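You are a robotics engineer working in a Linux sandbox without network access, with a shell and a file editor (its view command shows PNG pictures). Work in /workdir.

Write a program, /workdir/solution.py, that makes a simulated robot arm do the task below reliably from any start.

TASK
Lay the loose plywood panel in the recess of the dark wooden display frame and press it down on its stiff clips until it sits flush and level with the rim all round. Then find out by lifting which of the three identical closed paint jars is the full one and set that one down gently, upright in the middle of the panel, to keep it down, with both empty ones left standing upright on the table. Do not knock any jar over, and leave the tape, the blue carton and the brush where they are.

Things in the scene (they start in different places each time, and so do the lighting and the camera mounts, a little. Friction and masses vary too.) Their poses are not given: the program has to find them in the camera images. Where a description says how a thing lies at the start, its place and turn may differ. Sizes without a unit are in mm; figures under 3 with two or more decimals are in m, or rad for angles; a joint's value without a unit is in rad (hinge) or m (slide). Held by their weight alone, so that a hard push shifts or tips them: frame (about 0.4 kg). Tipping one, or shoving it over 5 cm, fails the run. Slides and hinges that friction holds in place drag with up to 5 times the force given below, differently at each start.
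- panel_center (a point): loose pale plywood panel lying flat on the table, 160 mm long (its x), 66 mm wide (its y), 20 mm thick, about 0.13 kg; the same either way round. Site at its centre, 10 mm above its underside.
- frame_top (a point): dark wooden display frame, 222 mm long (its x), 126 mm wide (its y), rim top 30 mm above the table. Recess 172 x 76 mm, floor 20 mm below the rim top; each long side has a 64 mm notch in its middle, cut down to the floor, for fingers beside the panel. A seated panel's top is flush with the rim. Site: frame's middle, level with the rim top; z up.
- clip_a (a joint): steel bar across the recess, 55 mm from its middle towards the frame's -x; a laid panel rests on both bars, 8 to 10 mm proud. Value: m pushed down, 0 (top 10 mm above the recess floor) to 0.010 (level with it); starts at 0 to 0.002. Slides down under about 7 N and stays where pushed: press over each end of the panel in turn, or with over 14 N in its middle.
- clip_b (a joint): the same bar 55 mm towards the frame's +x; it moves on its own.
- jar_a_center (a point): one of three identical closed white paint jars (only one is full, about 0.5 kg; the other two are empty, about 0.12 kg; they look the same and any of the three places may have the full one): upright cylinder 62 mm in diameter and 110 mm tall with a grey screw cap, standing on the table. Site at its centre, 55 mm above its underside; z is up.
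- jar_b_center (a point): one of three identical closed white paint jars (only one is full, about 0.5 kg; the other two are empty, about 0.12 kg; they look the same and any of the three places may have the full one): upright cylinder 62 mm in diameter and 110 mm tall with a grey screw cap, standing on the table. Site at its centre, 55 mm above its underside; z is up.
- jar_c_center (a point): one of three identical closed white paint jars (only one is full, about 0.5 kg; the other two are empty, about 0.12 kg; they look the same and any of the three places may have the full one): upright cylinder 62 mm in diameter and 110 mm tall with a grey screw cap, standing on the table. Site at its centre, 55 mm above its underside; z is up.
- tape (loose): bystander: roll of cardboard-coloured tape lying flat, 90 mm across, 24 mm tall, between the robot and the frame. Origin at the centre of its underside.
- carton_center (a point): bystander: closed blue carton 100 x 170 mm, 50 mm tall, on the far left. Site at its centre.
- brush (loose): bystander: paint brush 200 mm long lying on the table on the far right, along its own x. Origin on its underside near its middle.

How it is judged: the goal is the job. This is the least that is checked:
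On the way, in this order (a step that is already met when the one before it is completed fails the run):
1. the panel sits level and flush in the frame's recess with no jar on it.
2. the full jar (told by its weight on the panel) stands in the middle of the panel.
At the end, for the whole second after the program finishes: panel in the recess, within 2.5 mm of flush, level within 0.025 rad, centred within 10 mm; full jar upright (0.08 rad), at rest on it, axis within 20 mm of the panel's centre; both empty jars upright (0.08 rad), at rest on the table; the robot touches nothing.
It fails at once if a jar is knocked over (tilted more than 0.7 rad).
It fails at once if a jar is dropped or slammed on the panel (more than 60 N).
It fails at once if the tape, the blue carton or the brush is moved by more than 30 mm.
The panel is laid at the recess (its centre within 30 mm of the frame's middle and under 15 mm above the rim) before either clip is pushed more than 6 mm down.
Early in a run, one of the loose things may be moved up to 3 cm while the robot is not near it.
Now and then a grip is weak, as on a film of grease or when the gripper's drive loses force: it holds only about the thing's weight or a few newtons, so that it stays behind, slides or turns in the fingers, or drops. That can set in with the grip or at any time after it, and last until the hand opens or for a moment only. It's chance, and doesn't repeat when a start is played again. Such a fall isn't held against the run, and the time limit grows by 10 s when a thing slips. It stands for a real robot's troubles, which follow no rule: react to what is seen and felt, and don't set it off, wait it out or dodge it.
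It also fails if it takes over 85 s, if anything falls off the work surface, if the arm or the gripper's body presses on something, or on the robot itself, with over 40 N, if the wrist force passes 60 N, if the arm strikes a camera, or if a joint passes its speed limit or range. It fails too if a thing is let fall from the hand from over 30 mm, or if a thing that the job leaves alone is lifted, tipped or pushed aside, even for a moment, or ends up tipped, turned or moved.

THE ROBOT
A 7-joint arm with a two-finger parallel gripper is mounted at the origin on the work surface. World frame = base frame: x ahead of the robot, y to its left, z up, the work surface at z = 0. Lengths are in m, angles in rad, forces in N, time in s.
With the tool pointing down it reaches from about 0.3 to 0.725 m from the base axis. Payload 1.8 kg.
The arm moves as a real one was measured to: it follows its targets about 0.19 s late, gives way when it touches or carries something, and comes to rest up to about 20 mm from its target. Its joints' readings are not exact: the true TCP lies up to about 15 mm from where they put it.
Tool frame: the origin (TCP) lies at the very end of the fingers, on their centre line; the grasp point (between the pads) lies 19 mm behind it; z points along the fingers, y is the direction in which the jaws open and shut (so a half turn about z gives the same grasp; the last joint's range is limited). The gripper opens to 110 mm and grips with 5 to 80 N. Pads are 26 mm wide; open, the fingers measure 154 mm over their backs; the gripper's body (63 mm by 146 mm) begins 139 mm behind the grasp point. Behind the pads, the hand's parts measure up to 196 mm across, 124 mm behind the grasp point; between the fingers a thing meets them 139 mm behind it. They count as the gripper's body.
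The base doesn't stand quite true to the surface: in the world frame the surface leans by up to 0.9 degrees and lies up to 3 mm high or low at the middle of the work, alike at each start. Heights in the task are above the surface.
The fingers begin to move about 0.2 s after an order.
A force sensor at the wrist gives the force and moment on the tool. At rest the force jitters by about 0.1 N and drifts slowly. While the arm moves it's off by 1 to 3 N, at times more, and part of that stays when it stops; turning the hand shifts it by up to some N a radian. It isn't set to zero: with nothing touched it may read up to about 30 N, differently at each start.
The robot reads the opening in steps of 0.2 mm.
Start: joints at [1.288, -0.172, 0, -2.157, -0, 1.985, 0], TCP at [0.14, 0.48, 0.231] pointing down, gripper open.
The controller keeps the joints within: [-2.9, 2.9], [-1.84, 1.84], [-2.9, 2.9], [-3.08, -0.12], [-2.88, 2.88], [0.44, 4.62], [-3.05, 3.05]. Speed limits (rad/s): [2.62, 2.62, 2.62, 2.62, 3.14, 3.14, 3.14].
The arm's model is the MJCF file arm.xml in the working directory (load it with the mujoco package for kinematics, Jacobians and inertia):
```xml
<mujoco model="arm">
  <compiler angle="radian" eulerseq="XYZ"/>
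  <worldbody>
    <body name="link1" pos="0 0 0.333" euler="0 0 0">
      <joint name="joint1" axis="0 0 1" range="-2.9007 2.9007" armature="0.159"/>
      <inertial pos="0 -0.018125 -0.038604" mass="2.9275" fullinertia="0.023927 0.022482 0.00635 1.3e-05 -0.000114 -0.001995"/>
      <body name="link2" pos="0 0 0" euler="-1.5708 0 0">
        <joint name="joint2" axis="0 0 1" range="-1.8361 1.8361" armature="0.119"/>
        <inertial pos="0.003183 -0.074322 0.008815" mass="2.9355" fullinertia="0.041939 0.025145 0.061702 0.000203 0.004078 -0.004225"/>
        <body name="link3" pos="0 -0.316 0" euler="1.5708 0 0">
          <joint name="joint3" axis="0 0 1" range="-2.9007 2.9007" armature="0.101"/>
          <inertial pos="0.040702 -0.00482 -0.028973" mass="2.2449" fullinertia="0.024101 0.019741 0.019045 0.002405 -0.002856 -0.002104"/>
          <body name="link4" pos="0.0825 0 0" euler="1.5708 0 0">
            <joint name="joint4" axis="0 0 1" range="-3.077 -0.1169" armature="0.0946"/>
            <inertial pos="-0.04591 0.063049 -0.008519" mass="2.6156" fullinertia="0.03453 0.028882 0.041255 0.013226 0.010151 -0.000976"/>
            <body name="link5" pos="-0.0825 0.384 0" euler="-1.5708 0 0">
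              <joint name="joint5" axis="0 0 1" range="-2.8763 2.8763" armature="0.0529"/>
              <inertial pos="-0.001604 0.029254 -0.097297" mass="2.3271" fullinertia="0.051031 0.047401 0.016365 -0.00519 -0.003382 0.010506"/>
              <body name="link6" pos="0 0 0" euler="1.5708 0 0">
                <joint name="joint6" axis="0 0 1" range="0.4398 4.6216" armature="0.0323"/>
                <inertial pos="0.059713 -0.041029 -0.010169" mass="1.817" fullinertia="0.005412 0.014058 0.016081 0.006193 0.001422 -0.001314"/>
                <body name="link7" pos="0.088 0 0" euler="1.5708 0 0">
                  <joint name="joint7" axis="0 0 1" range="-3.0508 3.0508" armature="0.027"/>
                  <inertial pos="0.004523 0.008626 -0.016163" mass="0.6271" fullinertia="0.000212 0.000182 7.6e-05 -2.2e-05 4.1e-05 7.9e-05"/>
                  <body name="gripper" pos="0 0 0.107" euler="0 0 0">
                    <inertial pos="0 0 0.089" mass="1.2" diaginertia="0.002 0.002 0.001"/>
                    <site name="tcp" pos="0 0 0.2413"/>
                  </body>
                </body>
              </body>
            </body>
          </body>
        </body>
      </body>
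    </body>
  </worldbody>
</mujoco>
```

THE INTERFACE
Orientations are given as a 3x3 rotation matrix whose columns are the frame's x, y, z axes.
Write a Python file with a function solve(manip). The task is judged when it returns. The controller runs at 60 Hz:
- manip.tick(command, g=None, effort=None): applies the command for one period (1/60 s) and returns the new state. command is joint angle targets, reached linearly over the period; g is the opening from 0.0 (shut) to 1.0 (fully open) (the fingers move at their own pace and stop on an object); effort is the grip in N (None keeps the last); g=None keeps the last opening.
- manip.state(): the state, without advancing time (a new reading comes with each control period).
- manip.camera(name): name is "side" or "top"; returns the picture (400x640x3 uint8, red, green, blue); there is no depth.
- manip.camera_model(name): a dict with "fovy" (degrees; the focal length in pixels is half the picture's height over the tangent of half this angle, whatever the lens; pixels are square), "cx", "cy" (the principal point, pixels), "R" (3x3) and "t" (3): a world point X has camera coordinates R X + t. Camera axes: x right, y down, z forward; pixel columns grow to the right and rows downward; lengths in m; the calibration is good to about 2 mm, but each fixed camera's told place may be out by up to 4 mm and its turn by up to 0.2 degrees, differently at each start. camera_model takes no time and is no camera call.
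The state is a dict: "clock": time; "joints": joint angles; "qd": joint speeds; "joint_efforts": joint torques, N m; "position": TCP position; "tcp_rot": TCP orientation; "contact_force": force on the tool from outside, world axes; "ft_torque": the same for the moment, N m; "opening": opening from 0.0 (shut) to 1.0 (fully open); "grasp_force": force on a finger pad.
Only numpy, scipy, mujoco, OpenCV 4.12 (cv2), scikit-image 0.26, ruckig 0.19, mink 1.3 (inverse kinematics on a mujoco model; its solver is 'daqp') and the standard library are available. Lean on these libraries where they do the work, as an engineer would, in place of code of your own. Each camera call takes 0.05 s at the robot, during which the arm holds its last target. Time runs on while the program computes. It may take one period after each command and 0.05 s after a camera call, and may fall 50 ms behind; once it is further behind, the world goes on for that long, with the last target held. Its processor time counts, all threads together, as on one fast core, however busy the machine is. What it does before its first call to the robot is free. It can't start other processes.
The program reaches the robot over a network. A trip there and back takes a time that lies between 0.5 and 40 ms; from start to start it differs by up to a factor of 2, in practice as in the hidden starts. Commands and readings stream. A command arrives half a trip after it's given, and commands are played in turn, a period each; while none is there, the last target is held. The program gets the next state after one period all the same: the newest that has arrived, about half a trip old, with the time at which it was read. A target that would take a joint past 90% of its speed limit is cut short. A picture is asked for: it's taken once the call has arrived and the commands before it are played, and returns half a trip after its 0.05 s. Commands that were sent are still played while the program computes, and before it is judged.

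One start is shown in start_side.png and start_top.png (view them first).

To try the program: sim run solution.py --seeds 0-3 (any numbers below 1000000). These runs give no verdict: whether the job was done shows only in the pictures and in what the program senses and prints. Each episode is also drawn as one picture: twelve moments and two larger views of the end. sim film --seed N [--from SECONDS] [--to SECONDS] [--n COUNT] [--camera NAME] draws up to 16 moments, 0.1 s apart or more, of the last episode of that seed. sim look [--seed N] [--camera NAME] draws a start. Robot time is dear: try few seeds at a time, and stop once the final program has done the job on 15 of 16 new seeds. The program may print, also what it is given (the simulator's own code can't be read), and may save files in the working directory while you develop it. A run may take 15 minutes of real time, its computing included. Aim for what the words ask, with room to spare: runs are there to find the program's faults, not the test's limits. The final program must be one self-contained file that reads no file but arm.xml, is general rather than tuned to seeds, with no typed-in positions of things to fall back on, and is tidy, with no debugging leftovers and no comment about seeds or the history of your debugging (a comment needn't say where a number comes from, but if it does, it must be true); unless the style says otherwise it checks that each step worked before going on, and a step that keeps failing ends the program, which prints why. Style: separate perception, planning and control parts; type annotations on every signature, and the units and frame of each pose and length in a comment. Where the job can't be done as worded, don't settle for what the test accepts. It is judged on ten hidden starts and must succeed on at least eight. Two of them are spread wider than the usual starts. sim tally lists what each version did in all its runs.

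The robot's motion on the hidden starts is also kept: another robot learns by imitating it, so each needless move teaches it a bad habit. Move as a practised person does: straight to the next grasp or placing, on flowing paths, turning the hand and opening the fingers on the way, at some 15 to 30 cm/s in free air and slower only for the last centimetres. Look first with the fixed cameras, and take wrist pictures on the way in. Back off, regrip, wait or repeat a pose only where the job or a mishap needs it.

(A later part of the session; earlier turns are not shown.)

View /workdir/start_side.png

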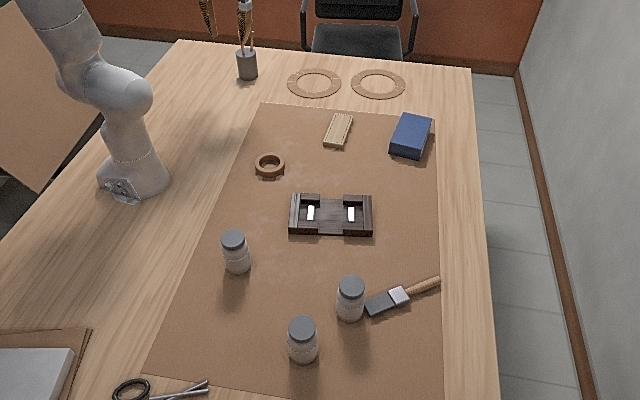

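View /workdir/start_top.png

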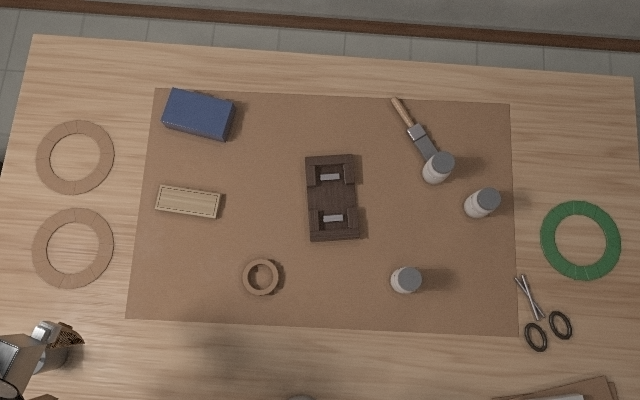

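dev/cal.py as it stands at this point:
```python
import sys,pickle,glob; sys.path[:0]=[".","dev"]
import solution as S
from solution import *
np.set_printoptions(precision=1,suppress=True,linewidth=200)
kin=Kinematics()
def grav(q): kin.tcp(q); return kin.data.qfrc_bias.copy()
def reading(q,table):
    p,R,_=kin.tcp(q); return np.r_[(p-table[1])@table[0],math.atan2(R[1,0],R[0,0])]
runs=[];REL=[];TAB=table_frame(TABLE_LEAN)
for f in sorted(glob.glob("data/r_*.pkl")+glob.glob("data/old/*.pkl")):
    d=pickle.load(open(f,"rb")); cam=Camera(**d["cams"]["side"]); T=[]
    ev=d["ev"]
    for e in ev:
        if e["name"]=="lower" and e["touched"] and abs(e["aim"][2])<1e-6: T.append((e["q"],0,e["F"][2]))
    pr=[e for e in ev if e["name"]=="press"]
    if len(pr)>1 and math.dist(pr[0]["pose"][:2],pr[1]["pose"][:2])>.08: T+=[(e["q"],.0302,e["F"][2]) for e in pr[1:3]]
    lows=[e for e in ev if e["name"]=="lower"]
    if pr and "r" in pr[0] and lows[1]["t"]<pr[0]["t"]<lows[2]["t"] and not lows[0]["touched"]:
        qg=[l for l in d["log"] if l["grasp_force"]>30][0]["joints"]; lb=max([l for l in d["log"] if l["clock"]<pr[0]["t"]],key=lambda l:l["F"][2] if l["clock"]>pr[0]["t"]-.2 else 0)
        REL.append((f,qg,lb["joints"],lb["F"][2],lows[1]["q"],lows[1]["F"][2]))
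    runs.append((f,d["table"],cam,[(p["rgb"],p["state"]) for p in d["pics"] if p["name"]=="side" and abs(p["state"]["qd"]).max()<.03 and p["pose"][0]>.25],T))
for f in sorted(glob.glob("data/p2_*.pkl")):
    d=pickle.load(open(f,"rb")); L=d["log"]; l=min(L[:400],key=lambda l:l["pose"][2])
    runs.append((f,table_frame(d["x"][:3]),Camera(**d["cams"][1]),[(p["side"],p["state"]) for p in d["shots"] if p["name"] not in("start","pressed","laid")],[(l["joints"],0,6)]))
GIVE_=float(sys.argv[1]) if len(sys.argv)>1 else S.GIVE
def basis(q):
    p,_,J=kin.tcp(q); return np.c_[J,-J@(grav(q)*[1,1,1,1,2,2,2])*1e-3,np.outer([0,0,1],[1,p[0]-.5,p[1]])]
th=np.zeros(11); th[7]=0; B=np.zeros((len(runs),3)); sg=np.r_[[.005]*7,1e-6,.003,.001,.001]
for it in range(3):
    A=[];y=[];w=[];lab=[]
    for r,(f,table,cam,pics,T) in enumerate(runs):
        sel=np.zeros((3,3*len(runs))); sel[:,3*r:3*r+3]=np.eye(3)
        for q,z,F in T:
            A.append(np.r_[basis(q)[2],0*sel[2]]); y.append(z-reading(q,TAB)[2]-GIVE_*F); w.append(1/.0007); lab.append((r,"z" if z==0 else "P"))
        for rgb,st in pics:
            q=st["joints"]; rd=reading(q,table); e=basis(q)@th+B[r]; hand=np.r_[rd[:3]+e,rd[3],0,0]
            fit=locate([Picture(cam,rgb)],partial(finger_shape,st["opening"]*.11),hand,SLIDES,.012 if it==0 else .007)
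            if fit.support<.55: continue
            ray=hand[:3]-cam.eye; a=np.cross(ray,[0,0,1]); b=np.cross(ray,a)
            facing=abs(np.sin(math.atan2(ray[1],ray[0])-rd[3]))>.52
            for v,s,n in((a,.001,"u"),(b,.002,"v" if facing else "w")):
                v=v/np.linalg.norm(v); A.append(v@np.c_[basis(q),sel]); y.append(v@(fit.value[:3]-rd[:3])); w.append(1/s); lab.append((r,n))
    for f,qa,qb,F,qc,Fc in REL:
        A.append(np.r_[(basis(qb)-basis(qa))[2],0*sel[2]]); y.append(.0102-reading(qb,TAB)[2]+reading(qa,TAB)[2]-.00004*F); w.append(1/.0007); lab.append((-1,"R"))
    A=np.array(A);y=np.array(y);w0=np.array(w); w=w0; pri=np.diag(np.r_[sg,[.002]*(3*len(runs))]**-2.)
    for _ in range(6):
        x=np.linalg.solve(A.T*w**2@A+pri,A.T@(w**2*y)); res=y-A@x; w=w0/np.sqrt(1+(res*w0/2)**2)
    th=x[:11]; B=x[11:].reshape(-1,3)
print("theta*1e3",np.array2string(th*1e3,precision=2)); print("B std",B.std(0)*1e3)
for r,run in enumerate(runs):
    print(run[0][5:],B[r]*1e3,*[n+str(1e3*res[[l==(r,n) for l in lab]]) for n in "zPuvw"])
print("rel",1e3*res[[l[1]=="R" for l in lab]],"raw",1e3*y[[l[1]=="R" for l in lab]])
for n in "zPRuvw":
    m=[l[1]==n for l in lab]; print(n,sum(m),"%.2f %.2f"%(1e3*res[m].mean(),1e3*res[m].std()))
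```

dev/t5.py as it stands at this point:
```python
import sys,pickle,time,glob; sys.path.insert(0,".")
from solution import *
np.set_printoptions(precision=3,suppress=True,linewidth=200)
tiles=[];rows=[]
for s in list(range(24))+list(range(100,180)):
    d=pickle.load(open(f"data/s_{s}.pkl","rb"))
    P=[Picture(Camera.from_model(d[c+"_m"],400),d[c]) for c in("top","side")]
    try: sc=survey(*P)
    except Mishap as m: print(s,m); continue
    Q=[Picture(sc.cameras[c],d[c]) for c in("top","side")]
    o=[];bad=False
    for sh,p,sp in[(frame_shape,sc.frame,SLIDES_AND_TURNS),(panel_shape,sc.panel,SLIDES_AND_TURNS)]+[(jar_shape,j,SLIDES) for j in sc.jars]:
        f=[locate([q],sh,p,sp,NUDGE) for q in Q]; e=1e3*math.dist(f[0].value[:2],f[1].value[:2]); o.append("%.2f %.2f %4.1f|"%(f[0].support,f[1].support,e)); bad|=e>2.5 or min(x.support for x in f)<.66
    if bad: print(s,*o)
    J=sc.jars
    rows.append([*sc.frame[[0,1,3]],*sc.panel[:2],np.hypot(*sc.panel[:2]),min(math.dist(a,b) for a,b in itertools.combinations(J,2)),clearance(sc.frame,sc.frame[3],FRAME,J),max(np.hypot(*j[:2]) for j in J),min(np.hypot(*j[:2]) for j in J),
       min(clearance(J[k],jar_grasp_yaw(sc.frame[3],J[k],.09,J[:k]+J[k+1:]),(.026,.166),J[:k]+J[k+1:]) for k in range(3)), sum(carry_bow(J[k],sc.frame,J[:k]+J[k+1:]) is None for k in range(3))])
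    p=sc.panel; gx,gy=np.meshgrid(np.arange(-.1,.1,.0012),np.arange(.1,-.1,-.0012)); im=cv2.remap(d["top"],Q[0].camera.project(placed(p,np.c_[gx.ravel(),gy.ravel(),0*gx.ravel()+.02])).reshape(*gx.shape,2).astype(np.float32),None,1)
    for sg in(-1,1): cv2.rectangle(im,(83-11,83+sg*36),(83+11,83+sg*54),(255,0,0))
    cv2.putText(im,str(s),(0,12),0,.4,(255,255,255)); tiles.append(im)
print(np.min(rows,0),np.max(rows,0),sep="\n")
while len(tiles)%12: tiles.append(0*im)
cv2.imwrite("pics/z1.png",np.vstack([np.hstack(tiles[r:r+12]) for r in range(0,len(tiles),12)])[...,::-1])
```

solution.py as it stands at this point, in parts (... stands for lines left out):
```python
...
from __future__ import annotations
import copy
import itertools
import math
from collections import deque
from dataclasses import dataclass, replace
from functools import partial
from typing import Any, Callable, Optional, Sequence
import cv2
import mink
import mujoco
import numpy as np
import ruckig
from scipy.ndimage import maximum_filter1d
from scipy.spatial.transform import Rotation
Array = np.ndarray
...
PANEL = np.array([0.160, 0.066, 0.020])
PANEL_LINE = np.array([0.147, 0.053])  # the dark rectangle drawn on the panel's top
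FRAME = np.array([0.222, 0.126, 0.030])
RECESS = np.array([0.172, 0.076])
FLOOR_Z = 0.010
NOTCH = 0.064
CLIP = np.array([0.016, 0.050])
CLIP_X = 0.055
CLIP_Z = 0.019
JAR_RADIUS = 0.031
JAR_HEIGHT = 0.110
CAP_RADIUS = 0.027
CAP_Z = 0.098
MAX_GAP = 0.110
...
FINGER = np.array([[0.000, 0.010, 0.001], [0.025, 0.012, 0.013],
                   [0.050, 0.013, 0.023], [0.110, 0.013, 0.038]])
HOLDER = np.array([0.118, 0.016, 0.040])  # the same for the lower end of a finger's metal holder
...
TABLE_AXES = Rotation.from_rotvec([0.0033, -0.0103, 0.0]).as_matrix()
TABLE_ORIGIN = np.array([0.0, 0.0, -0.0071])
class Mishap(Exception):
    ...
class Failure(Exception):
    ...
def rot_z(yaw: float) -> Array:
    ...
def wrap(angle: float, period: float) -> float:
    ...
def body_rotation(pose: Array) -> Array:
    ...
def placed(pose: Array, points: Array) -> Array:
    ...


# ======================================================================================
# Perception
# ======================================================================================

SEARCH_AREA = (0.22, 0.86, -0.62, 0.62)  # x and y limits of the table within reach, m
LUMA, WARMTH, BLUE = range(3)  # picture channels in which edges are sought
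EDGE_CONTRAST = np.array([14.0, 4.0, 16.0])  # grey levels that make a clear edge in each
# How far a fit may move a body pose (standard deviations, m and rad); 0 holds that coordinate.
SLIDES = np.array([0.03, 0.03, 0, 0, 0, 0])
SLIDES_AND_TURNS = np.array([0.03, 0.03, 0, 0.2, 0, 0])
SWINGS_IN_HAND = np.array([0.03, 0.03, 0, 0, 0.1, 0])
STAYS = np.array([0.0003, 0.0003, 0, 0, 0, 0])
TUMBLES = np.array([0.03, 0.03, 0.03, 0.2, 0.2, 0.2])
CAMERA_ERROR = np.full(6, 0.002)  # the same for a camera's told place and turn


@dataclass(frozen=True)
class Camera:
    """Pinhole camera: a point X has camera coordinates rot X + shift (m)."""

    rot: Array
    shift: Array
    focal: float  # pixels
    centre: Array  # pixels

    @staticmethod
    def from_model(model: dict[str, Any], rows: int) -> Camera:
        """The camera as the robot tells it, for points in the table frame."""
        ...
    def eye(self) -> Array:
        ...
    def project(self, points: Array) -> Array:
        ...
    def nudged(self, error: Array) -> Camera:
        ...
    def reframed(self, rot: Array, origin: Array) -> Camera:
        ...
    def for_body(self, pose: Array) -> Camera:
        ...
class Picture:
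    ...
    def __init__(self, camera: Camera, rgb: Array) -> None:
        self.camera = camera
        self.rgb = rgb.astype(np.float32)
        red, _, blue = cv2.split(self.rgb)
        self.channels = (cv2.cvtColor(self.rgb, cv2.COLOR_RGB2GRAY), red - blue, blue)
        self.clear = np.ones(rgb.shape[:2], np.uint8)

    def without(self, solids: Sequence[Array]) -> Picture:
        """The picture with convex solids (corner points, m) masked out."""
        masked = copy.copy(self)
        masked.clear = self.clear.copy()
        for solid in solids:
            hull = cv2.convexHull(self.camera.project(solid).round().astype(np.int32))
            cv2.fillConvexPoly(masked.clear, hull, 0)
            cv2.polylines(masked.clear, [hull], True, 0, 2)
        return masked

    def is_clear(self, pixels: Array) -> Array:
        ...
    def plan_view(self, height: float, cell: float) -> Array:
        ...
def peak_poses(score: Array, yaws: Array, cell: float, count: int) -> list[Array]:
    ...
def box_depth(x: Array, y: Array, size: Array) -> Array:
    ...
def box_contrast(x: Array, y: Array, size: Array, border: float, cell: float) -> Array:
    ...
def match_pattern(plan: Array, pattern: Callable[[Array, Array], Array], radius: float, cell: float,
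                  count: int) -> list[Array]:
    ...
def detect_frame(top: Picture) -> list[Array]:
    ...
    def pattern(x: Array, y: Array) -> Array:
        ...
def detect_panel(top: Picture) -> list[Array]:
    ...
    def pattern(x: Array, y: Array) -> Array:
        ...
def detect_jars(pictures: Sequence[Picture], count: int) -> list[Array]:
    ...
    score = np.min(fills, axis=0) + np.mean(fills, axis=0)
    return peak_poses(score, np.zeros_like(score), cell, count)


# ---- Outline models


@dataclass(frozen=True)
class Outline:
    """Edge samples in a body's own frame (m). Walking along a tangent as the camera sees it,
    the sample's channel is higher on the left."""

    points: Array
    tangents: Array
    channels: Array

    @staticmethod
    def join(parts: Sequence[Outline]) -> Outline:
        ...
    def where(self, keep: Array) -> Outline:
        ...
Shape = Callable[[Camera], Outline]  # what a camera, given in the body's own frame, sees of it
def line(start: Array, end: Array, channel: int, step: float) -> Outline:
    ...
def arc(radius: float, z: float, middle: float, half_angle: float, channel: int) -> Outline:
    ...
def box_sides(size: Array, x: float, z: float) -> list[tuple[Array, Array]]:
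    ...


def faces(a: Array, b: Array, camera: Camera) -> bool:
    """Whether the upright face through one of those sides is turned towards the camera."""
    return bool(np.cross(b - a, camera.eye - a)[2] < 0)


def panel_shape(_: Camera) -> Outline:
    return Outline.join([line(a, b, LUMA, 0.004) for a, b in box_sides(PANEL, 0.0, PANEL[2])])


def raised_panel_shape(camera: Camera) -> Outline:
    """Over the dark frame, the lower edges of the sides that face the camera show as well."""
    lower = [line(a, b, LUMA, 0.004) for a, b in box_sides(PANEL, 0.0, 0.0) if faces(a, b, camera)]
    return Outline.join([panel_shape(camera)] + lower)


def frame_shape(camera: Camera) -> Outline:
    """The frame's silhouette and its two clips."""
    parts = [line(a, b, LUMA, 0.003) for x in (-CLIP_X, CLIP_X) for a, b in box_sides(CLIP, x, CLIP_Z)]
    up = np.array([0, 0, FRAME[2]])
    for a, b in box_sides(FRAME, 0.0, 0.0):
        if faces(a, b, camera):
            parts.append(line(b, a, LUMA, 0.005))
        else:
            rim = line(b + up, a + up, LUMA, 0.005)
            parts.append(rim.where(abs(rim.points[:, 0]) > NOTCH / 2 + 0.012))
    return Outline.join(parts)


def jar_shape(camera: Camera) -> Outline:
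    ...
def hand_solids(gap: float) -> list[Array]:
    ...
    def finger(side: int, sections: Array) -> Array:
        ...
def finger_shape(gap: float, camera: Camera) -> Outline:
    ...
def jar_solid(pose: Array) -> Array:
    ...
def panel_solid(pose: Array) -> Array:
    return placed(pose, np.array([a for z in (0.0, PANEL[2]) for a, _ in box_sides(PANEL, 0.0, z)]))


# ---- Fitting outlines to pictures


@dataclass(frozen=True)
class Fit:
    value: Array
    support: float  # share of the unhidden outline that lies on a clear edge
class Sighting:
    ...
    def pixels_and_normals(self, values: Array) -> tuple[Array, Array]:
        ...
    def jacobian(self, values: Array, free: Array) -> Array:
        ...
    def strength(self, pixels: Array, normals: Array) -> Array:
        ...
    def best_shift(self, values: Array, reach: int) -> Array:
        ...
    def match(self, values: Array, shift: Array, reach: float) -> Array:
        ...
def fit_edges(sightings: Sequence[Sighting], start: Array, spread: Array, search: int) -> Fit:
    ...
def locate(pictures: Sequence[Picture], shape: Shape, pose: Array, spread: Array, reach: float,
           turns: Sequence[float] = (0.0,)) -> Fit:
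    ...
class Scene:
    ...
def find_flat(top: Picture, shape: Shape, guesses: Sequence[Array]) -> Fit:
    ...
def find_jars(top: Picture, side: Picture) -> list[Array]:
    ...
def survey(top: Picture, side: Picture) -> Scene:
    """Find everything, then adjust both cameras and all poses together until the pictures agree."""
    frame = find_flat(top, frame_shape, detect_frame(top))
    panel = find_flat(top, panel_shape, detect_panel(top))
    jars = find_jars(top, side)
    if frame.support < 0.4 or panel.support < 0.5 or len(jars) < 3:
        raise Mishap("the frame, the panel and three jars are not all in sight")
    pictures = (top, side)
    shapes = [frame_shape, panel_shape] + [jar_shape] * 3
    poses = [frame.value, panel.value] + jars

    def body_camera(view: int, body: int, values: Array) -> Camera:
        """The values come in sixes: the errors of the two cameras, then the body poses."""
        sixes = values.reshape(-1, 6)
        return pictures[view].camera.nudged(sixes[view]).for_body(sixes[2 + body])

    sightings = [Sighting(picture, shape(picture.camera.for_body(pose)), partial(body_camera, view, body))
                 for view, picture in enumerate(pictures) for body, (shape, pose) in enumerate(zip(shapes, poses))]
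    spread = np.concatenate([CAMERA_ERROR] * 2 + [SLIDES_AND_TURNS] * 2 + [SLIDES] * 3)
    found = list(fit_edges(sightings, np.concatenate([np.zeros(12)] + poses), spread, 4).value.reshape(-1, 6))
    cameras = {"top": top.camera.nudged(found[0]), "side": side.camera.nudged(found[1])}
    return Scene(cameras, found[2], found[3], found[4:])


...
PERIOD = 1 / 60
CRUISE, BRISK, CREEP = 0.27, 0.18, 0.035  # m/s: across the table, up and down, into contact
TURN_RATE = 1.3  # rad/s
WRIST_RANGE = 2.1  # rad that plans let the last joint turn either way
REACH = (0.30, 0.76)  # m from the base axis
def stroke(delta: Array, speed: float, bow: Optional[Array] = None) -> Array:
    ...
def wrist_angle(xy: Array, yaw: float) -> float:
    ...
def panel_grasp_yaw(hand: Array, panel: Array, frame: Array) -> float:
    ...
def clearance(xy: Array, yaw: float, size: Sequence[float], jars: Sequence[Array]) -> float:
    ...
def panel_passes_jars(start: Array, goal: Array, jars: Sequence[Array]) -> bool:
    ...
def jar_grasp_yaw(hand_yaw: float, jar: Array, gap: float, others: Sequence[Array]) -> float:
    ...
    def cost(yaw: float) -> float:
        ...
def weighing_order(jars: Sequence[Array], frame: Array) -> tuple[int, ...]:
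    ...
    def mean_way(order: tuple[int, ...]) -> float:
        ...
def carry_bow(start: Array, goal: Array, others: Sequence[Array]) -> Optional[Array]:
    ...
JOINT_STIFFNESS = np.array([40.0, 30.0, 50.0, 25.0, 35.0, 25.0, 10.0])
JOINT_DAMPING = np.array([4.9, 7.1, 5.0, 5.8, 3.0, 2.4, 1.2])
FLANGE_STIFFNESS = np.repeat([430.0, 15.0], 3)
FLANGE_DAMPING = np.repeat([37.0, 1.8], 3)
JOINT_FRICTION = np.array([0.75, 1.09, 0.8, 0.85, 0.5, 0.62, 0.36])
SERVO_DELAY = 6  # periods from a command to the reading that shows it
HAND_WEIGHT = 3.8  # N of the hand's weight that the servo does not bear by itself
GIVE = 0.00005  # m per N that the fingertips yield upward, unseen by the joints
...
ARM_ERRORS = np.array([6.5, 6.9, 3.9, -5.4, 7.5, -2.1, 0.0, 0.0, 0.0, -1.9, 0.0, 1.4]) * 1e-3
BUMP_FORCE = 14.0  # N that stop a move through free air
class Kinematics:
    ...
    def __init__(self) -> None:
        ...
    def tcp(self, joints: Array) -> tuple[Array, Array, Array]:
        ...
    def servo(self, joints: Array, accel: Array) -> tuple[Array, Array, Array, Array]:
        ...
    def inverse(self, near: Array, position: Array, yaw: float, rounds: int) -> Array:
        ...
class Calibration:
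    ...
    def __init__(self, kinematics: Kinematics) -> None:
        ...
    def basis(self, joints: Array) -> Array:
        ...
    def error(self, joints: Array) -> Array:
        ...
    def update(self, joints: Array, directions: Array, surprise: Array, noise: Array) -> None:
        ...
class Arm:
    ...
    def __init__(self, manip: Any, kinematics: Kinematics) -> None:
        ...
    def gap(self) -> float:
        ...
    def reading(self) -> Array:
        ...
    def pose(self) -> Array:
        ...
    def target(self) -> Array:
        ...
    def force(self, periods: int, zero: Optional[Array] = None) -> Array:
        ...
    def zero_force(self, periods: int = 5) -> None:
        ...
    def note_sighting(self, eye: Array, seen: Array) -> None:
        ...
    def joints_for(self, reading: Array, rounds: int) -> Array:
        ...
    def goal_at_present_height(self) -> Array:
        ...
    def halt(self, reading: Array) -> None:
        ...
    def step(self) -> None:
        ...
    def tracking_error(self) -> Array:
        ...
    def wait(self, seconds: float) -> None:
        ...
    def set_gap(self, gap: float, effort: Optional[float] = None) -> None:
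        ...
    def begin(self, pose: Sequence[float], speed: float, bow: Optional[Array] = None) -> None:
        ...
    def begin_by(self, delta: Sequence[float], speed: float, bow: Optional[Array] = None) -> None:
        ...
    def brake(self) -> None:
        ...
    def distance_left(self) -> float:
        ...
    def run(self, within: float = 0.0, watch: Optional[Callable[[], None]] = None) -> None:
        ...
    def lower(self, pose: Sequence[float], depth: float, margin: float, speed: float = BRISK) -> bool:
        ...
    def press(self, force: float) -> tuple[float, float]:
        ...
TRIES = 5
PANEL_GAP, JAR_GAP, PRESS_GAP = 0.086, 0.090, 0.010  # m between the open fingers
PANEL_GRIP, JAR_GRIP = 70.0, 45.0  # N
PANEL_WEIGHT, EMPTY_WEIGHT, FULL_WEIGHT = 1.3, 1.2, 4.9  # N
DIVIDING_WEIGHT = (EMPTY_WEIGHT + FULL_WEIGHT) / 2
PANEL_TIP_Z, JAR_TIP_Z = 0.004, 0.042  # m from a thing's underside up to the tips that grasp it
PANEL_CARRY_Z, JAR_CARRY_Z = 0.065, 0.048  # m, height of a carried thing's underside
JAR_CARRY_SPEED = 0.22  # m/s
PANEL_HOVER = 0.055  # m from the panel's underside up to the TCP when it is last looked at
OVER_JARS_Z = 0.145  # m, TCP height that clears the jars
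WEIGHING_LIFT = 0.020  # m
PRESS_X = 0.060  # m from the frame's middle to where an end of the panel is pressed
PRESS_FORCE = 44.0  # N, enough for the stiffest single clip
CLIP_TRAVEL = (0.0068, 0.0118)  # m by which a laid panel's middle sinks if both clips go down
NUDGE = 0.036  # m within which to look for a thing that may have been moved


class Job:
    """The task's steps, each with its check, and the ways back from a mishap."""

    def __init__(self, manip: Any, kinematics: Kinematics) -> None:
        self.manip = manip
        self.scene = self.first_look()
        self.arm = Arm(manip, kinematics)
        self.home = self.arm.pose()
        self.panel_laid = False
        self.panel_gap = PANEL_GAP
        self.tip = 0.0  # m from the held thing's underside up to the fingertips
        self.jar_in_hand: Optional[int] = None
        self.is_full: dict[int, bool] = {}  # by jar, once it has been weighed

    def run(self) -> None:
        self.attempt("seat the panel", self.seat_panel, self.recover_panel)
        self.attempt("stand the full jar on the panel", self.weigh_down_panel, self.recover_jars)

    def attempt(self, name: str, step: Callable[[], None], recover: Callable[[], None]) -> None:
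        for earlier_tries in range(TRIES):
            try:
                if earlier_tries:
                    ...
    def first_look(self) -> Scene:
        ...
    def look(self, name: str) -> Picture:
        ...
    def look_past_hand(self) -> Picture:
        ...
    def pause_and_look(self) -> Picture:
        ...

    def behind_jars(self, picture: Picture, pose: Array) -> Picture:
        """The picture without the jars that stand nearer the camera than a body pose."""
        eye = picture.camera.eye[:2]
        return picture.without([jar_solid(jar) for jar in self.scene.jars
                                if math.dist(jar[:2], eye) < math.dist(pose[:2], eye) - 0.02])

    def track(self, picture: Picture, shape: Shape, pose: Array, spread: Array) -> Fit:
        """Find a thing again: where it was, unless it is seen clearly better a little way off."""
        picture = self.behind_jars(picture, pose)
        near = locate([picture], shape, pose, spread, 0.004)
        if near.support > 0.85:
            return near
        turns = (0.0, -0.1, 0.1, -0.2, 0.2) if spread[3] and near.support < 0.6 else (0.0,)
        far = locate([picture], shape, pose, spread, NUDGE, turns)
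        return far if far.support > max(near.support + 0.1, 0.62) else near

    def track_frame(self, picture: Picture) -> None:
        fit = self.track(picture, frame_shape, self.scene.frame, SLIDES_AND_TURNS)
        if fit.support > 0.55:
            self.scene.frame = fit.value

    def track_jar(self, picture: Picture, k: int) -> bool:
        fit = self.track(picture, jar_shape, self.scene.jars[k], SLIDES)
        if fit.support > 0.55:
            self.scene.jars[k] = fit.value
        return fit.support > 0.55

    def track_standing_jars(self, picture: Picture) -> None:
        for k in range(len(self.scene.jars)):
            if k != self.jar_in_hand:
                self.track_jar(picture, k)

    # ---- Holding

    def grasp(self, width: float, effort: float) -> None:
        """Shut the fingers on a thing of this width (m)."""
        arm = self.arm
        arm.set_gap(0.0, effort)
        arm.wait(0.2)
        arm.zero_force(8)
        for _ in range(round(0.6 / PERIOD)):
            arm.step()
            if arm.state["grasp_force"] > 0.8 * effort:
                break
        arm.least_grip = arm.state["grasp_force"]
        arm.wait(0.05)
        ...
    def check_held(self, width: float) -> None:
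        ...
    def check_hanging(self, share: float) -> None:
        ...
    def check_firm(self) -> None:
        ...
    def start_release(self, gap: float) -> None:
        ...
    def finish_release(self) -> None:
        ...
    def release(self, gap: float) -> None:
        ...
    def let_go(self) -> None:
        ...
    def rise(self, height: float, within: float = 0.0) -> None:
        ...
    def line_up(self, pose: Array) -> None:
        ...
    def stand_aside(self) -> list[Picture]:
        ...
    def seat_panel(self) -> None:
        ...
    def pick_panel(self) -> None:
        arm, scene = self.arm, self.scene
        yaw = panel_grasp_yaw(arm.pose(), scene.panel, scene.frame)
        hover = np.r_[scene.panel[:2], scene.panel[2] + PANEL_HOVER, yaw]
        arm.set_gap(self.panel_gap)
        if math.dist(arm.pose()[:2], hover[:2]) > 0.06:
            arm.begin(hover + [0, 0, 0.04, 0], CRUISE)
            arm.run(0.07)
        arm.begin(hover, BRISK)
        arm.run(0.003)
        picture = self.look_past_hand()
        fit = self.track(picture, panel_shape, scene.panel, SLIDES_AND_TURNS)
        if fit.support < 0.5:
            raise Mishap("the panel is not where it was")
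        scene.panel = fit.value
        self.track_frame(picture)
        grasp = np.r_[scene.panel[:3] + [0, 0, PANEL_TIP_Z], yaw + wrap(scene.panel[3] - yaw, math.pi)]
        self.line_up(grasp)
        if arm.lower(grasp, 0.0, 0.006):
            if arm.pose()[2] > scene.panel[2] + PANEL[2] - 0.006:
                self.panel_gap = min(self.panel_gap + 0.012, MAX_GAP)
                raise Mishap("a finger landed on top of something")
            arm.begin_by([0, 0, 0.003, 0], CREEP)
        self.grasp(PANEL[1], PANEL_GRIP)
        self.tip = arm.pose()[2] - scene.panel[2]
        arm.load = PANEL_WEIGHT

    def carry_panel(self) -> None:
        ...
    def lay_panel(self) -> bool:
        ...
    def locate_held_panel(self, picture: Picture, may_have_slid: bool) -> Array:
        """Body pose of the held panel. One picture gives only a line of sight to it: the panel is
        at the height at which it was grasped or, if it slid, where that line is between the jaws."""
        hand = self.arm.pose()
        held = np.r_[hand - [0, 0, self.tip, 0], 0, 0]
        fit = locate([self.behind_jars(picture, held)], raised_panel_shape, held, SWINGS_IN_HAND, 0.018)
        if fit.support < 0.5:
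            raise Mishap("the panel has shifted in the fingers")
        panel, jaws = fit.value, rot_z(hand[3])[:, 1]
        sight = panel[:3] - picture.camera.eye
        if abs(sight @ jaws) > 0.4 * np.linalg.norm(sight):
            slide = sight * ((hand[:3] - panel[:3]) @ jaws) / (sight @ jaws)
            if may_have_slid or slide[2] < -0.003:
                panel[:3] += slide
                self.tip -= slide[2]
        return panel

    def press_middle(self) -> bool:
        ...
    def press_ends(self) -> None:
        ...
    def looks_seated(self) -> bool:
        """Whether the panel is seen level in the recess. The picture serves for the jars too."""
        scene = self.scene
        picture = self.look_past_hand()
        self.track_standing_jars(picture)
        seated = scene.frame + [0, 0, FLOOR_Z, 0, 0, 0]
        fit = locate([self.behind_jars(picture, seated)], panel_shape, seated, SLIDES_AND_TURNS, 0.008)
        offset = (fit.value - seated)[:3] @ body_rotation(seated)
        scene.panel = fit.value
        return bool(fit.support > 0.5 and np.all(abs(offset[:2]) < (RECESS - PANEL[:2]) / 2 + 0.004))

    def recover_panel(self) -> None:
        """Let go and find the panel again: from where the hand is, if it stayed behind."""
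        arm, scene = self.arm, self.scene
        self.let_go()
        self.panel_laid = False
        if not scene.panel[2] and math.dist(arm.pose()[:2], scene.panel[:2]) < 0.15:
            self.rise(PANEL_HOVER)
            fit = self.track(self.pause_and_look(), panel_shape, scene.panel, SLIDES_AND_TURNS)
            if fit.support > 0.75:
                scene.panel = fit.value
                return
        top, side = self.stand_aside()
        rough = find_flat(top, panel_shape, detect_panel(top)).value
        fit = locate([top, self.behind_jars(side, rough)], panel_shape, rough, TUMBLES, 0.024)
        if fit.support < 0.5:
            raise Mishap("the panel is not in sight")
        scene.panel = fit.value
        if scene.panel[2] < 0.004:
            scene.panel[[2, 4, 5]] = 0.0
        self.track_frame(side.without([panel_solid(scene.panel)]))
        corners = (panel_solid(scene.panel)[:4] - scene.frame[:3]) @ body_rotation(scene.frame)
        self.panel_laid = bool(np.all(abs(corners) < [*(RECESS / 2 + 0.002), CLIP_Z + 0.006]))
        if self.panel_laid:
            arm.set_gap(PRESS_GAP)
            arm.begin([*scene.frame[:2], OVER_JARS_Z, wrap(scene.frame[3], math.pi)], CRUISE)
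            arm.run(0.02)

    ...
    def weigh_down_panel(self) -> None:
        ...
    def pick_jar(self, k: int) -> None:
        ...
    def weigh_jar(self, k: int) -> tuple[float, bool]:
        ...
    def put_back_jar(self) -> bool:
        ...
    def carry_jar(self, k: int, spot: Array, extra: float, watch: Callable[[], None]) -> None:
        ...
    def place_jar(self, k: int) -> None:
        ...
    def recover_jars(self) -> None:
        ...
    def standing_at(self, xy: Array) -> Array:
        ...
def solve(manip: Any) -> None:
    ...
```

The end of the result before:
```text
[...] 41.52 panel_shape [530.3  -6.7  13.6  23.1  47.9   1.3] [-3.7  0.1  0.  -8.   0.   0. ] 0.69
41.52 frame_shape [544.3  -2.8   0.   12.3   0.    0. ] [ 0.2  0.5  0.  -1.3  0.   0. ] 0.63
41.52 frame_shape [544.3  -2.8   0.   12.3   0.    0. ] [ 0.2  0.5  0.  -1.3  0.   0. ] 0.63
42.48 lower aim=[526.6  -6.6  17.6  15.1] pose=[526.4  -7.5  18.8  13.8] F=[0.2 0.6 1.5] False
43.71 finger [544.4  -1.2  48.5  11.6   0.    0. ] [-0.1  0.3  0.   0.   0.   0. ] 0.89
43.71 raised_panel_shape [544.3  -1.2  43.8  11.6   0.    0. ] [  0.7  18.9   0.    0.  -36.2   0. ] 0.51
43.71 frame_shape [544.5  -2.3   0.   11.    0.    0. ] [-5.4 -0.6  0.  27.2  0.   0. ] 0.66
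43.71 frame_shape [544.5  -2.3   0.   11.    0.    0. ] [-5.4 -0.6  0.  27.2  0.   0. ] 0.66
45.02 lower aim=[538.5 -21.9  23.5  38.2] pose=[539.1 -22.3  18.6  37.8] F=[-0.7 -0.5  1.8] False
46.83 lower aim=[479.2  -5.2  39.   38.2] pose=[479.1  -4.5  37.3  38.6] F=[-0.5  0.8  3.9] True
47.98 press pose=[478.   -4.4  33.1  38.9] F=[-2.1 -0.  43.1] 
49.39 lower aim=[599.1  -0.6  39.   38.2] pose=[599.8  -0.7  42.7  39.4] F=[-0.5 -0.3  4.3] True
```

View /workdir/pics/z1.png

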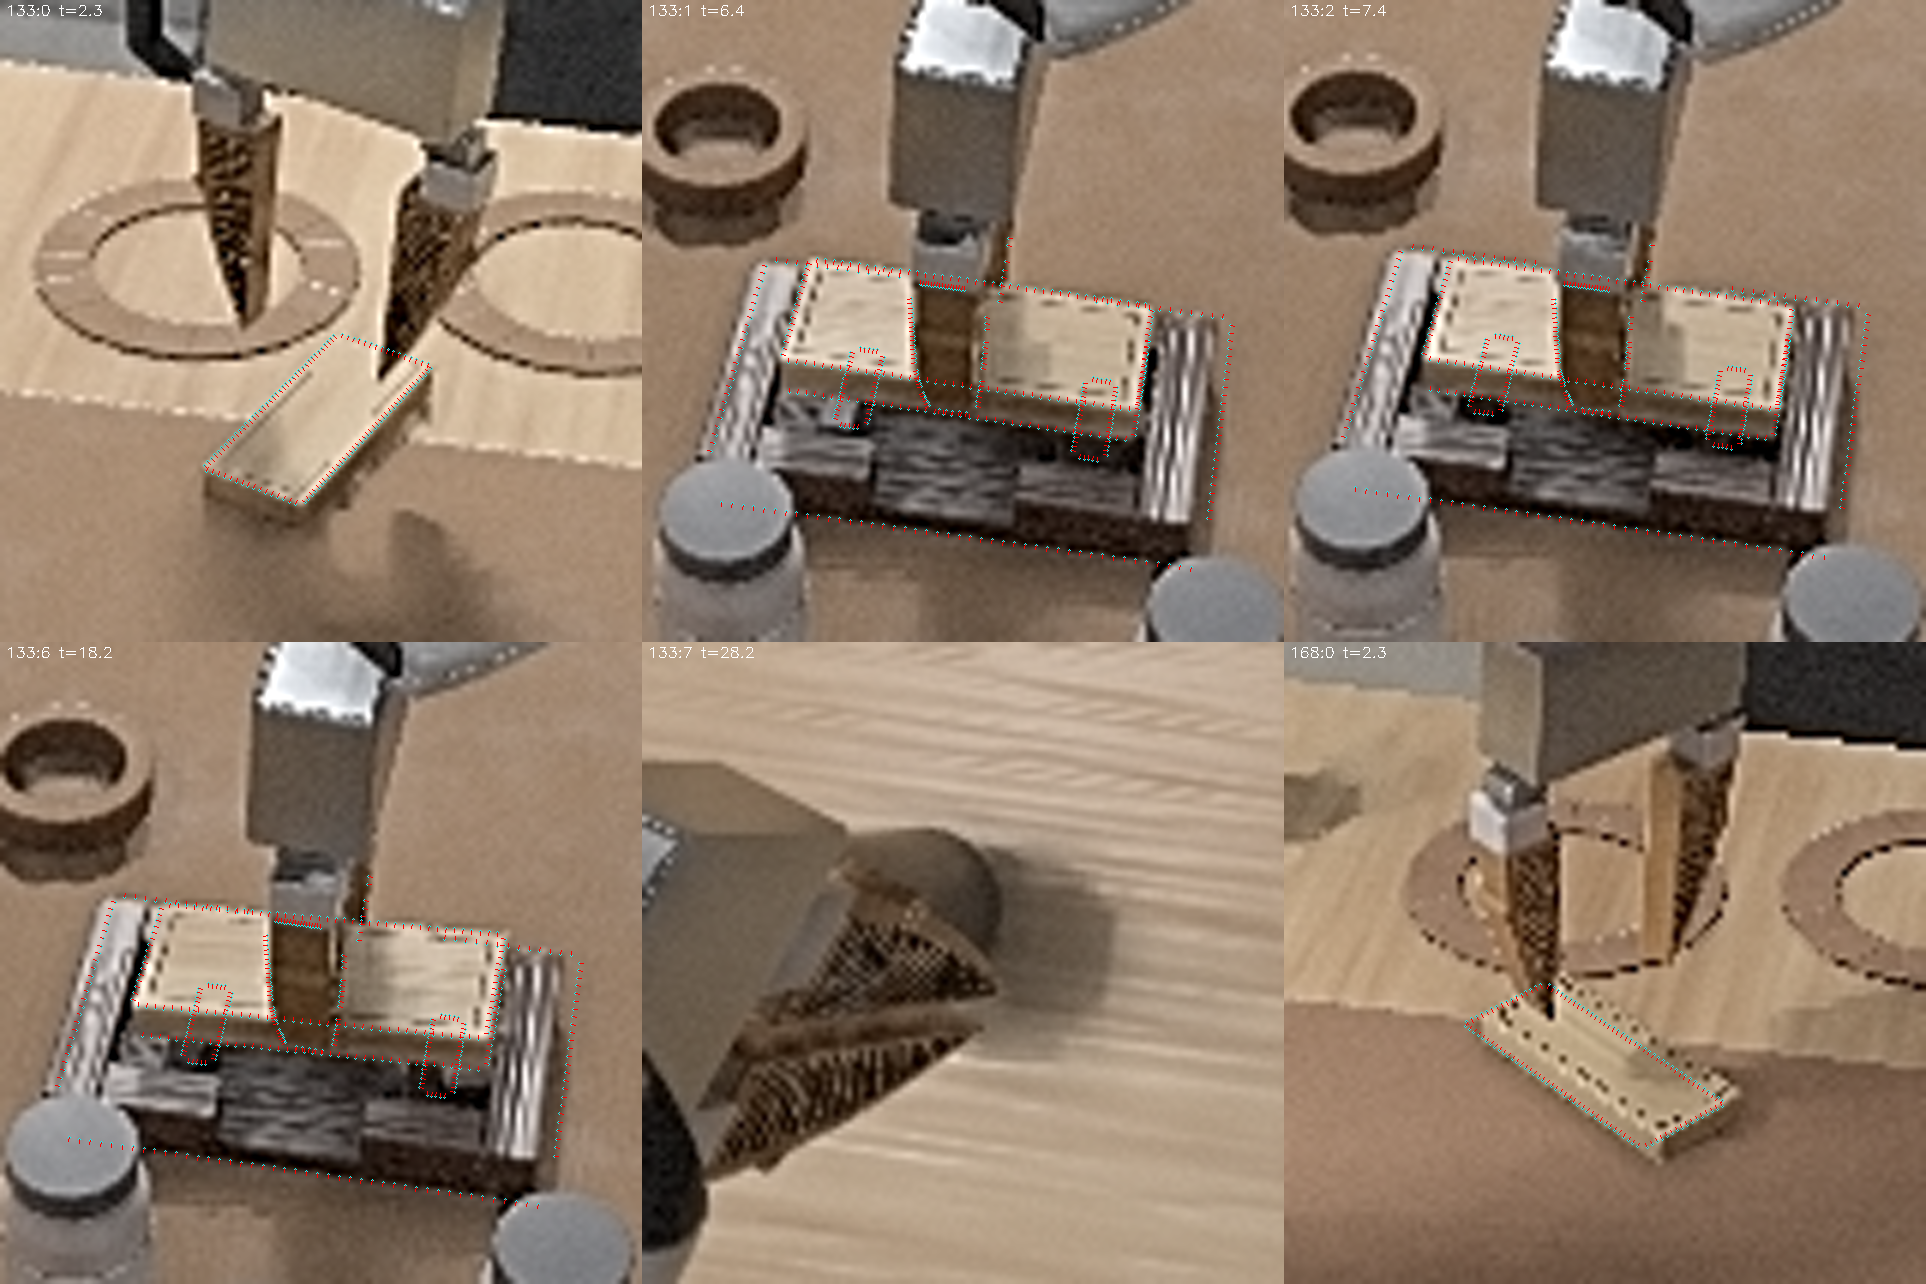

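```bash
cd /workdir; python - <<'E'
s=open("solution.py").read()
def rep(a,b):
    global s
    assert s.count(a)==1,(s.count(a),a); s=s.replace(a,b)
def cut(a,b,new):
    global s
    i=s.index(a); j=s.index(b,i); s=s[:i]+new+s[j:]
cut("def panel_shape","def frame_shape",'''def panel_shape(camera: Camera) -> Outline:
    """The panel's top and, in a slanting view, the lower edges of the sides facing the camera."""
    sides = box_sides(PANEL, 0.0, PANEL[2])
    if camera.eye[2] < 1.6 * np.linalg.norm(camera.eye[:2]):
        sides += [(a, b) for a, b in box_sides(PANEL, 0.0, 0.0) if faces(a, b, camera)]
    return Outline.join([line(a, b, LUMA, 0.004) for a, b in sides])


''')
rep("raised_panel_shape, held","panel_shape, held")
rep("NUDGE = 0.036  # m within which to look for a thing that may have been moved\n","")
rep("LUMA, WARMTH","NUDGE = 0.036  # m within which to look for a thing that may have been moved\nLUMA, WARMTH")
rep('''@dataclass
class Scene:
    """What is known of the cell: cameras and body poses in the table frame."""

    cameras: dict[str, Camera]
''','''# ---- Following things from one picture to the next


class Landmark:
    """How the frame or the panel looked at a known body pose. Comparing pictures with this copes
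    with glare and shading that mislead the outline models."""

    CELL = 0.002  # m

    def __init__(self, picture: Picture, pose: Array, size: Array) -> None:
        self.pose, self.size = pose, size
        self.detail, self.clear = self.patch(picture, pose, 0)

    def patch(self, picture: Picture, pose: Array, border: int) -> tuple[Array, Array]:
        """Fine detail and its mask on the plane of the body's top, with a border in cells."""
        nx, ny = (self.size[:2] / 2 / self.CELL).astype(int) + [5 + border, 9 + border]
        x, y = np.meshgrid(np.arange(-nx, nx + 1) * self.CELL, np.arange(-ny, ny + 1) * self.CELL)
        pixels = picture.camera.for_body(pose).project(np.dstack([x, y, np.full_like(x, self.size[2])]))
        grey = np.log(cv2.remap(picture.channels[LUMA], pixels.astype(np.float32), None, cv2.INTER_LINEAR) + 10)
        clear = picture.is_clear(pixels).astype(np.float32)
        surround = cv2.GaussianBlur(grey * clear, (0, 0), 3) / (cv2.GaussianBlur(clear, (0, 0), 3) + 1e-6)
        return np.tanh((cv2.GaussianBlur(grey, (0, 0), 0.8) - surround) / 0.12) * clear, clear

    def match(self, picture: Picture, pose: Array) -> Fit:
        """Best shift from a pose, by normalised correlation over the unhidden parts."""
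        border = round(NUDGE / self.CELL) + 1
        detail, clear = self.patch(picture, pose, border)
        correlate = partial(cv2.matchTemplate, method=cv2.TM_CCORR)
        seen = np.maximum(correlate(clear, self.detail ** 2), 0.3 * np.sum(self.detail ** 2))
        score = correlate(detail, self.detail) / np.sqrt(seen * (abs(correlate(detail ** 2, self.clear)) + 1))
        fine = cv2.resize(score, None, fx=5, fy=5, interpolation=cv2.INTER_CUBIC)
        _, best, _, cell = cv2.minMaxLoc(fine)
        shift = ((np.array(cell) - 2) / 5 - border) * self.CELL
        return Fit(np.r_[placed(pose, np.r_[shift, 0]), pose[3:]], best)

    def find(self, picture: Picture) -> Fit:
        """The body pose now. It counts as moved or turned only if the picture clearly says so."""
        fit = self.match(picture, self.pose)
        if fit.support > 0.6 and math.dist(fit.value, self.pose) < 0.002:
            return Fit(self.pose, fit.support)
        for step in (0.12, 0.12, 0.06, 0.03, 0.015):
            turned = [self.match(picture, np.r_[self.pose[:3], fit.value[3:]] + [0, 0, 0, turn, 0, 0])
                      for turn in (-step, step)]
            fit = max([fit] + turned, key=lambda f: f.support - 0.015 * (f.value[3] != self.pose[3]))
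        return fit


# ---- The whole scene


@dataclass
class Scene:
    """What is known of the cell: cameras and body poses in the table frame."""

    cameras: dict[str, Camera]
    frame_mark: Landmark
    panel_mark: Landmark
''')
rep("    support: float  # share of the unhidden outline that lies on a clear edge","    support: float  # 0 to 1: how well the picture bears the value out")
rep('''    return Scene(cameras, found[2], found[3], found[4:])''','''    view = side.with_camera(cameras["side"]).without([jar_solid(jar) for jar in found[4:]])
    return Scene(cameras, Landmark(view, found[2], FRAME), Landmark(view, found[3], PANEL),
                 found[2], found[3], found[4:])''')
rep('''    def without(self''','''    def with_camera(self, camera: Camera) -> Picture:
        adjusted = copy.copy(self)
        adjusted.camera = camera
        return adjusted

    def without(self''')
cut("    def track(self","    def track_standing_jars",'''    def track_frame(self, picture: Picture) -> None:
        fit = self.scene.frame_mark.find(self.behind_jars(picture, self.scene.frame))
        if fit.support > 0.5:
            self.scene.frame = fit.value

    def track_panel(self, picture: Picture) -> bool:
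        fit = self.scene.panel_mark.find(self.behind_jars(picture, self.scene.panel))
        if fit.support > 0.5:
            self.scene.panel = fit.value
        return fit.support > 0.5

    def track_jar(self, picture: Picture, k: int) -> bool:
        """Find a jar again: where it was, unless it is seen clearly better a little way off."""
        pose = self.scene.jars[k]
        pictures = [self.behind_jars(picture, pose)]
        fit = locate(pictures, jar_shape, pose, SLIDES, 0.004)
        if fit.support < 0.85:
            far = locate(pictures, jar_shape, pose, SLIDES, NUDGE)
            if far.support > max(fit.support + 0.1, 0.68):
                fit = far
        if fit.support > 0.6:
            self.scene.jars[k] = fit.value
        return fit.support > 0.6

''')
rep('''        fit = self.track(picture, panel_shape, scene.panel, SLIDES_AND_TURNS)
        if fit.support < 0.5:
            raise Mishap("the panel is not where it was")
        scene.panel = fit.value
''','''        if not self.track_panel(picture):
            raise Mishap("the panel is not where it was")
''')
cut("        self.panel_laid = False\n        if not scene.panel[2]","        if scene.panel[2] < 0.004",'''        self.panel_laid = False
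        hand = arm.pose()
        if not scene.panel[2] and math.dist(hand[:2], scene.panel[:2]) < 0.12:
            self.rise(PANEL_HOVER)
            if self.track_panel(self.pause_and_look()):
                return
        top, side = self.stand_aside()
        guesses = detect_panel(top)[:2] + [np.r_[hand[:2], 0, hand[3], 0, 0]]
        fit = max((locate([top, self.behind_jars(side, guess)], panel_shape, guess + [0, 0, z, 0, 0, 0],
                          TUMBLES, 0.024) for guess in guesses for z in (0.0, CLIP_Z)), key=lambda fit: fit.support)
        if fit.support < 0.55:
            raise Mishap("the panel is not in sight")
        scene.panel = fit.value
''')
rep('''        self.track_frame(side.without([panel_solid(scene.panel)]))
''','''        scene.panel_mark = Landmark(self.behind_jars(side, scene.panel), scene.panel, PANEL)
        self.track_frame(side.without([panel_solid(scene.panel)]))
''')
rep("fit.support > 0.5 and np.all(abs(offset","fit.support > 0.45 and np.all(abs(offset")
open("solution.py","w").write(s)
E
python dev/t5.py
cat > dev/t8.py <<'E'
import sys,pickle,time,glob,re; sys.path.insert(0,".")
from solution import *
np.set_printoptions(precision=1,suppress=True,linewidth=200)
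for f in sorted(glob.glob("data/r_*.pkl")+glob.glob("data/old/r_*.pkl")+glob.glob("data/soft/*.pkl")):
    s=re.findall(r"\d+",f)[-1]; r=pickle.load(open(f,"rb")); d=pickle.load(open(f"data/s_{s}.pkl","rb"))
    sc=survey(*[Picture(Camera.from_model(d[c+"_m"],400),d[c]) for c in("top","side")]); out=[]
    for i,p in enumerate(r["pics"][:4]):
        pic=Picture(sc.cameras["side"],p["rgb"]).without([placed(np.r_[p["pose"],0,0],x) for x in hand_solids(p["state"]["opening"]*.11)]+[jar_solid(j) for j in sc.jars])
        held=p["state"]["grasp_force"]>30
        if p["name"]!="side": continue
        if held and p["pose"][2]>.055: continue
        if held: pic=pic.without([panel_solid(np.r_[p["pose"]-[0,0,.004,0],0,0])])
        for n,m in (("F",sc.frame_mark),)+((("P",sc.panel_mark),) if not held and i<3 else ()):
            t=time.process_time(); a=m.match(pic,m.pose); b=m.find(pic); t=time.process_time()-t
            out.append(f"{n}{i} {a.support:.2f} {(a.value-m.pose)[:2]*1e3}"+(f"->{b.support:.2f} {(b.value-m.pose)[[0,1,3]]*1e3} {t:.3f}s" if b.value is not m.pose else ""))
    print(s,*out,sep=" | ")
E
python dev/t8.py
```

```text
1 0.80 0.92  1.4| 1.00 0.54  0.8| 1.00 0.99  0.8| 1.00 1.00  0.8| 0.94 0.96  1.0|
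12 0.70 1.00  3.3| 0.95 0.93  0.9| 0.94 1.00  0.0| 0.93 0.97  0.5| 0.86 1.00  0.8|
13 0.79 0.95  0.7| 1.00 0.65  0.4| 0.96 1.00  1.5| 1.00 0.93  0.2| 0.90 0.94  0.2|
16 0.90 0.99  0.4| 0.92 0.66 11.2| 0.85 0.97  1.2| 0.85 0.97  0.7| 0.82 0.96  0.3|
19 0.81 1.00  0.2| 1.00 0.71  3.6| 0.88 1.00  0.6| 0.90 0.97  0.4| 0.87 0.99  0.5|
21 0.93 0.98  1.5| 1.00 0.65  1.5| 0.91 1.00  0.7| 0.86 1.00  1.1| 0.90 0.91  0.3|
100 0.74 0.97  1.0| 1.00 0.64  0.5| 1.00 0.90  1.0| 0.89 0.93  0.2| 0.81 0.98  0.4|
103 0.92 1.00  1.1| 0.99 0.61  1.3| 0.97 0.94  0.6| 0.93 0.95  1.2| 0.92 0.92  1.3|
108 1.00 0.98  1.3| 1.00 0.52 24.9| 0.93 0.93  1.1| 0.86 0.90  0.9| 0.88 0.82  1.0|
123 0.82 0.96  1.0| 1.00 0.65  1.1| 0.97 0.97  0.7| 0.96 0.94  1.4| 0.85 0.99  0.5|
127 0.93 1.00  1.0| 1.00 0.62  2.7| 0.92 1.00  0.6| 0.92 0.95  0.8| 0.91 0.93  1.1|
133 0.86 0.75  1.5| 1.00 0.62 10.6| 0.89 0.95  0.9| 0.86 0.99  0.7| 0.86 0.80  1.8|
134 0.88 0.97  0.4| 1.00 0.65  1.5| 0.82 0.97  0.6| 0.88 0.94  1.0| 0.81 1.00  0.6|
136 0.85 0.95  0.7| 1.00 0.65  0.4| 0.99 0.94  0.1| 0.99 0.97  0.5| 0.79 0.92  0.9|
139 0.84 0.90  0.8| 0.99 0.64  0.6| 0.95 0.94  0.5| 0.84 0.97  0.5| 0.88 0.87  0.6|
148 0.91 0.97  0.2| 1.00 0.64  2.6| 0.89 1.00  0.8| 0.86 0.95  0.3| 0.83 1.00  0.5|
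155 0.87 0.99  1.0| 0.99 0.60  0.8| 0.90 0.99  0.9| 0.85 0.93  1.0| 0.83 0.86  0.4|
156 0.95 1.00  0.9| 0.97 0.73  3.7| 0.95 0.99  0.8| 0.90 1.00  0.5| 0.80 1.00  0.1|
158 0.94 0.95  1.1| 0.99 0.46  1.5| 0.96 0.96  0.5| 0.93 0.96  0.2| 0.89 0.97  0.2|
167 0.83 0.95  0.5| 0.98 0.72  8.7| 0.94 1.00  0.6| 0.83 1.00  0.8| 0.91 0.86  0.8|
174 0.76 0.96  1.2| 1.00 0.64  0.7| 0.90 0.95  0.4| 0.85 0.96  0.5| 0.86 0.97  1.1|
178 0.86 0.94  0.4| 0.97 0.93  0.6| 0.91 1.00  0.2| 0.79 0.97  0.5| 0.63 0.99  0.7|
179 0.81 0.99  1.0| 0.94 0.68 23.3| 0.91 0.99  0.3| 0.95 0.81  0.7| 0.80 0.88  0.3|
[ 0.463 -0.098 -0.34   0.322  0.186  0.424  0.091  0.029  0.539  0.419  0.02   0.   ]
[0.667 0.165 0.342 0.623 0.452 0.712 0.267 0.296 0.719 0.592 0.152 0.   ]
11 | F0 0.93 [0.1 0.4] | P0 0.54 [  5.9 -20.6]->0.54 [  5.9 -20.6   0. ] 0.021s | F1 0.87 [-0.2  0.5] | F2 0.78 [-0.2  0.5]
4 | F0 0.90 [0. 0.] | P0 0.86 [ 0.2 -0.5] | F1 0.79 [0.4 0.4] | F2 0.70 [0. 0.]
5 | F0 0.85 [0. 0.] | P0 0.90 [-0.4 -0.2] | F1 0.82 [0. 0.] | F2 0.81 [0. 0.]
6 | F0 0.94 [0. 0.] | P0 0.90 [-0.2 -0.3] | F1 0.74 [0. 0.] | F2 0.70 [0.4 0.1]
7 | F0 0.91 [0. 0.] | P0 0.74 [-0.1 -0.6] | F1 0.72 [-0.1 -0.4] | F2 0.69 [ 0.7 -0.5]
8 | F0 0.88 [ 0.1 -0.4] | P0 0.71 [17.1  2. ]->0.71 [17.1  2.   0. ] 0.022s | F1 0.75 [-0.5  0.3] | F2 0.76 [0.3 0.5]
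9 | F0 0.79 [-12.8  19.5]->0.79 [-12.8  19.5   0. ] 0.029s | P0 0.75 [ 0.3 -0.3] | F1 0.78 [-12.8  19.5]->0.78 [-12.8  19.5   0. ] 0.029s | F2 0.80 [-12.7  19.1]->0.80 [-12.7  19.1   0. ] 0.029s
105 | F0 0.87 [-0.   0.4] | P0 0.85 [-0.  -0.4] | F1 0.66 [-0.   0.4] | F2 0.68 [-0.4 -0. ]
108 | F0 0.94 [0. 0.] | P0 0.91 [-0.1 -0.4] | F1 0.73 [-22.1 -11.5]->0.73 [-22.1 -11.5   0. ] 0.031s | F2 0.70 [-21.7 -11.4]->0.70 [-21.7 -11.4   0. ] 0.031s
12 | F0 0.92 [0. 0.] | P0 0.92 [ 0.1 -0.6] | F1 0.84 [0. 0.] | F2 0.79 [ 0.3 -0.5]
130 | F0 0.97 [0. 0.] | P0 0.86 [ 0.2 -0.5] | F1 0.76 [15.3 -5.4]->0.76 [15.3 -5.4  0. ] 0.029s | F2 0.75 [15.3 -5.8]->0.75 [15.3 -5.8  0. ] 0.029s
133 | F0 0.92 [0. 0.] | P0 0.93 [-0.1 -0.4] | F1 0.82 [0. 0.] | F2 0.76 [-0.   0.4]
16 | F0 0.93 [0. 0.] | P0 0.87 [ 0.4 -0. ] | F1 0.81 [ 0.6 28.9]->0.81 [ 0.6 28.9  0. ] 0.028s | F2 0.83 [ 0.6 29.3]->0.83 [ 0.6 29.3  0. ] 0.028s
167 | F0 0.90 [0.5 0.3] | P0 0.85 [0. 0.] | F1 0.83 [ 0.4 -0.1] | F2 0.83 [0. 0.]
168 | F0 0.76 [-0.1  0.4] | P0 0.76 [ 0.4 -0.8] | F1 0.77 [-0.1  0.4] | P1 0.51 [0.6 0.1]->0.51 [0.6 0.1 0. ] 0.021s | F2 0.84 [-0.1  0.4] | P2 0.63 [-0.1  0.6] | F3 0.56 [-0.1  0.4]->0.56 [-0.1  0.4  0. ] 0.028s
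0 | F0 0.94 [0. 0.] | P0 0.93 [-0.2  0.4] | F1 0.90 [ 9.6 12.7]->0.90 [ 9.6 12.7  0. ] 0.029s | P1 0.72 [-25.9 -11.6]->0.72 [-25.9 -11.6   0. ] 0.021s | F2 0.90 [ 9.7 13.1]->0.90 [ 9.7 13.1  0. ] 0.028s | P2 0.66 [-25.9 -11.6]->0.66 [-25.9 -11.6   0. ] 0.021s | F3 0.81 [ 9.7 13.1]->0.81 [ 9.7 13.1  0. ] 0.028s
10 | F0 0.93 [0. 0.] | P0 0.88 [-0.2  0.5] | F1 0.84 [0.1 0.4] | F2 0.87 [ 0.4 -0.1]
```

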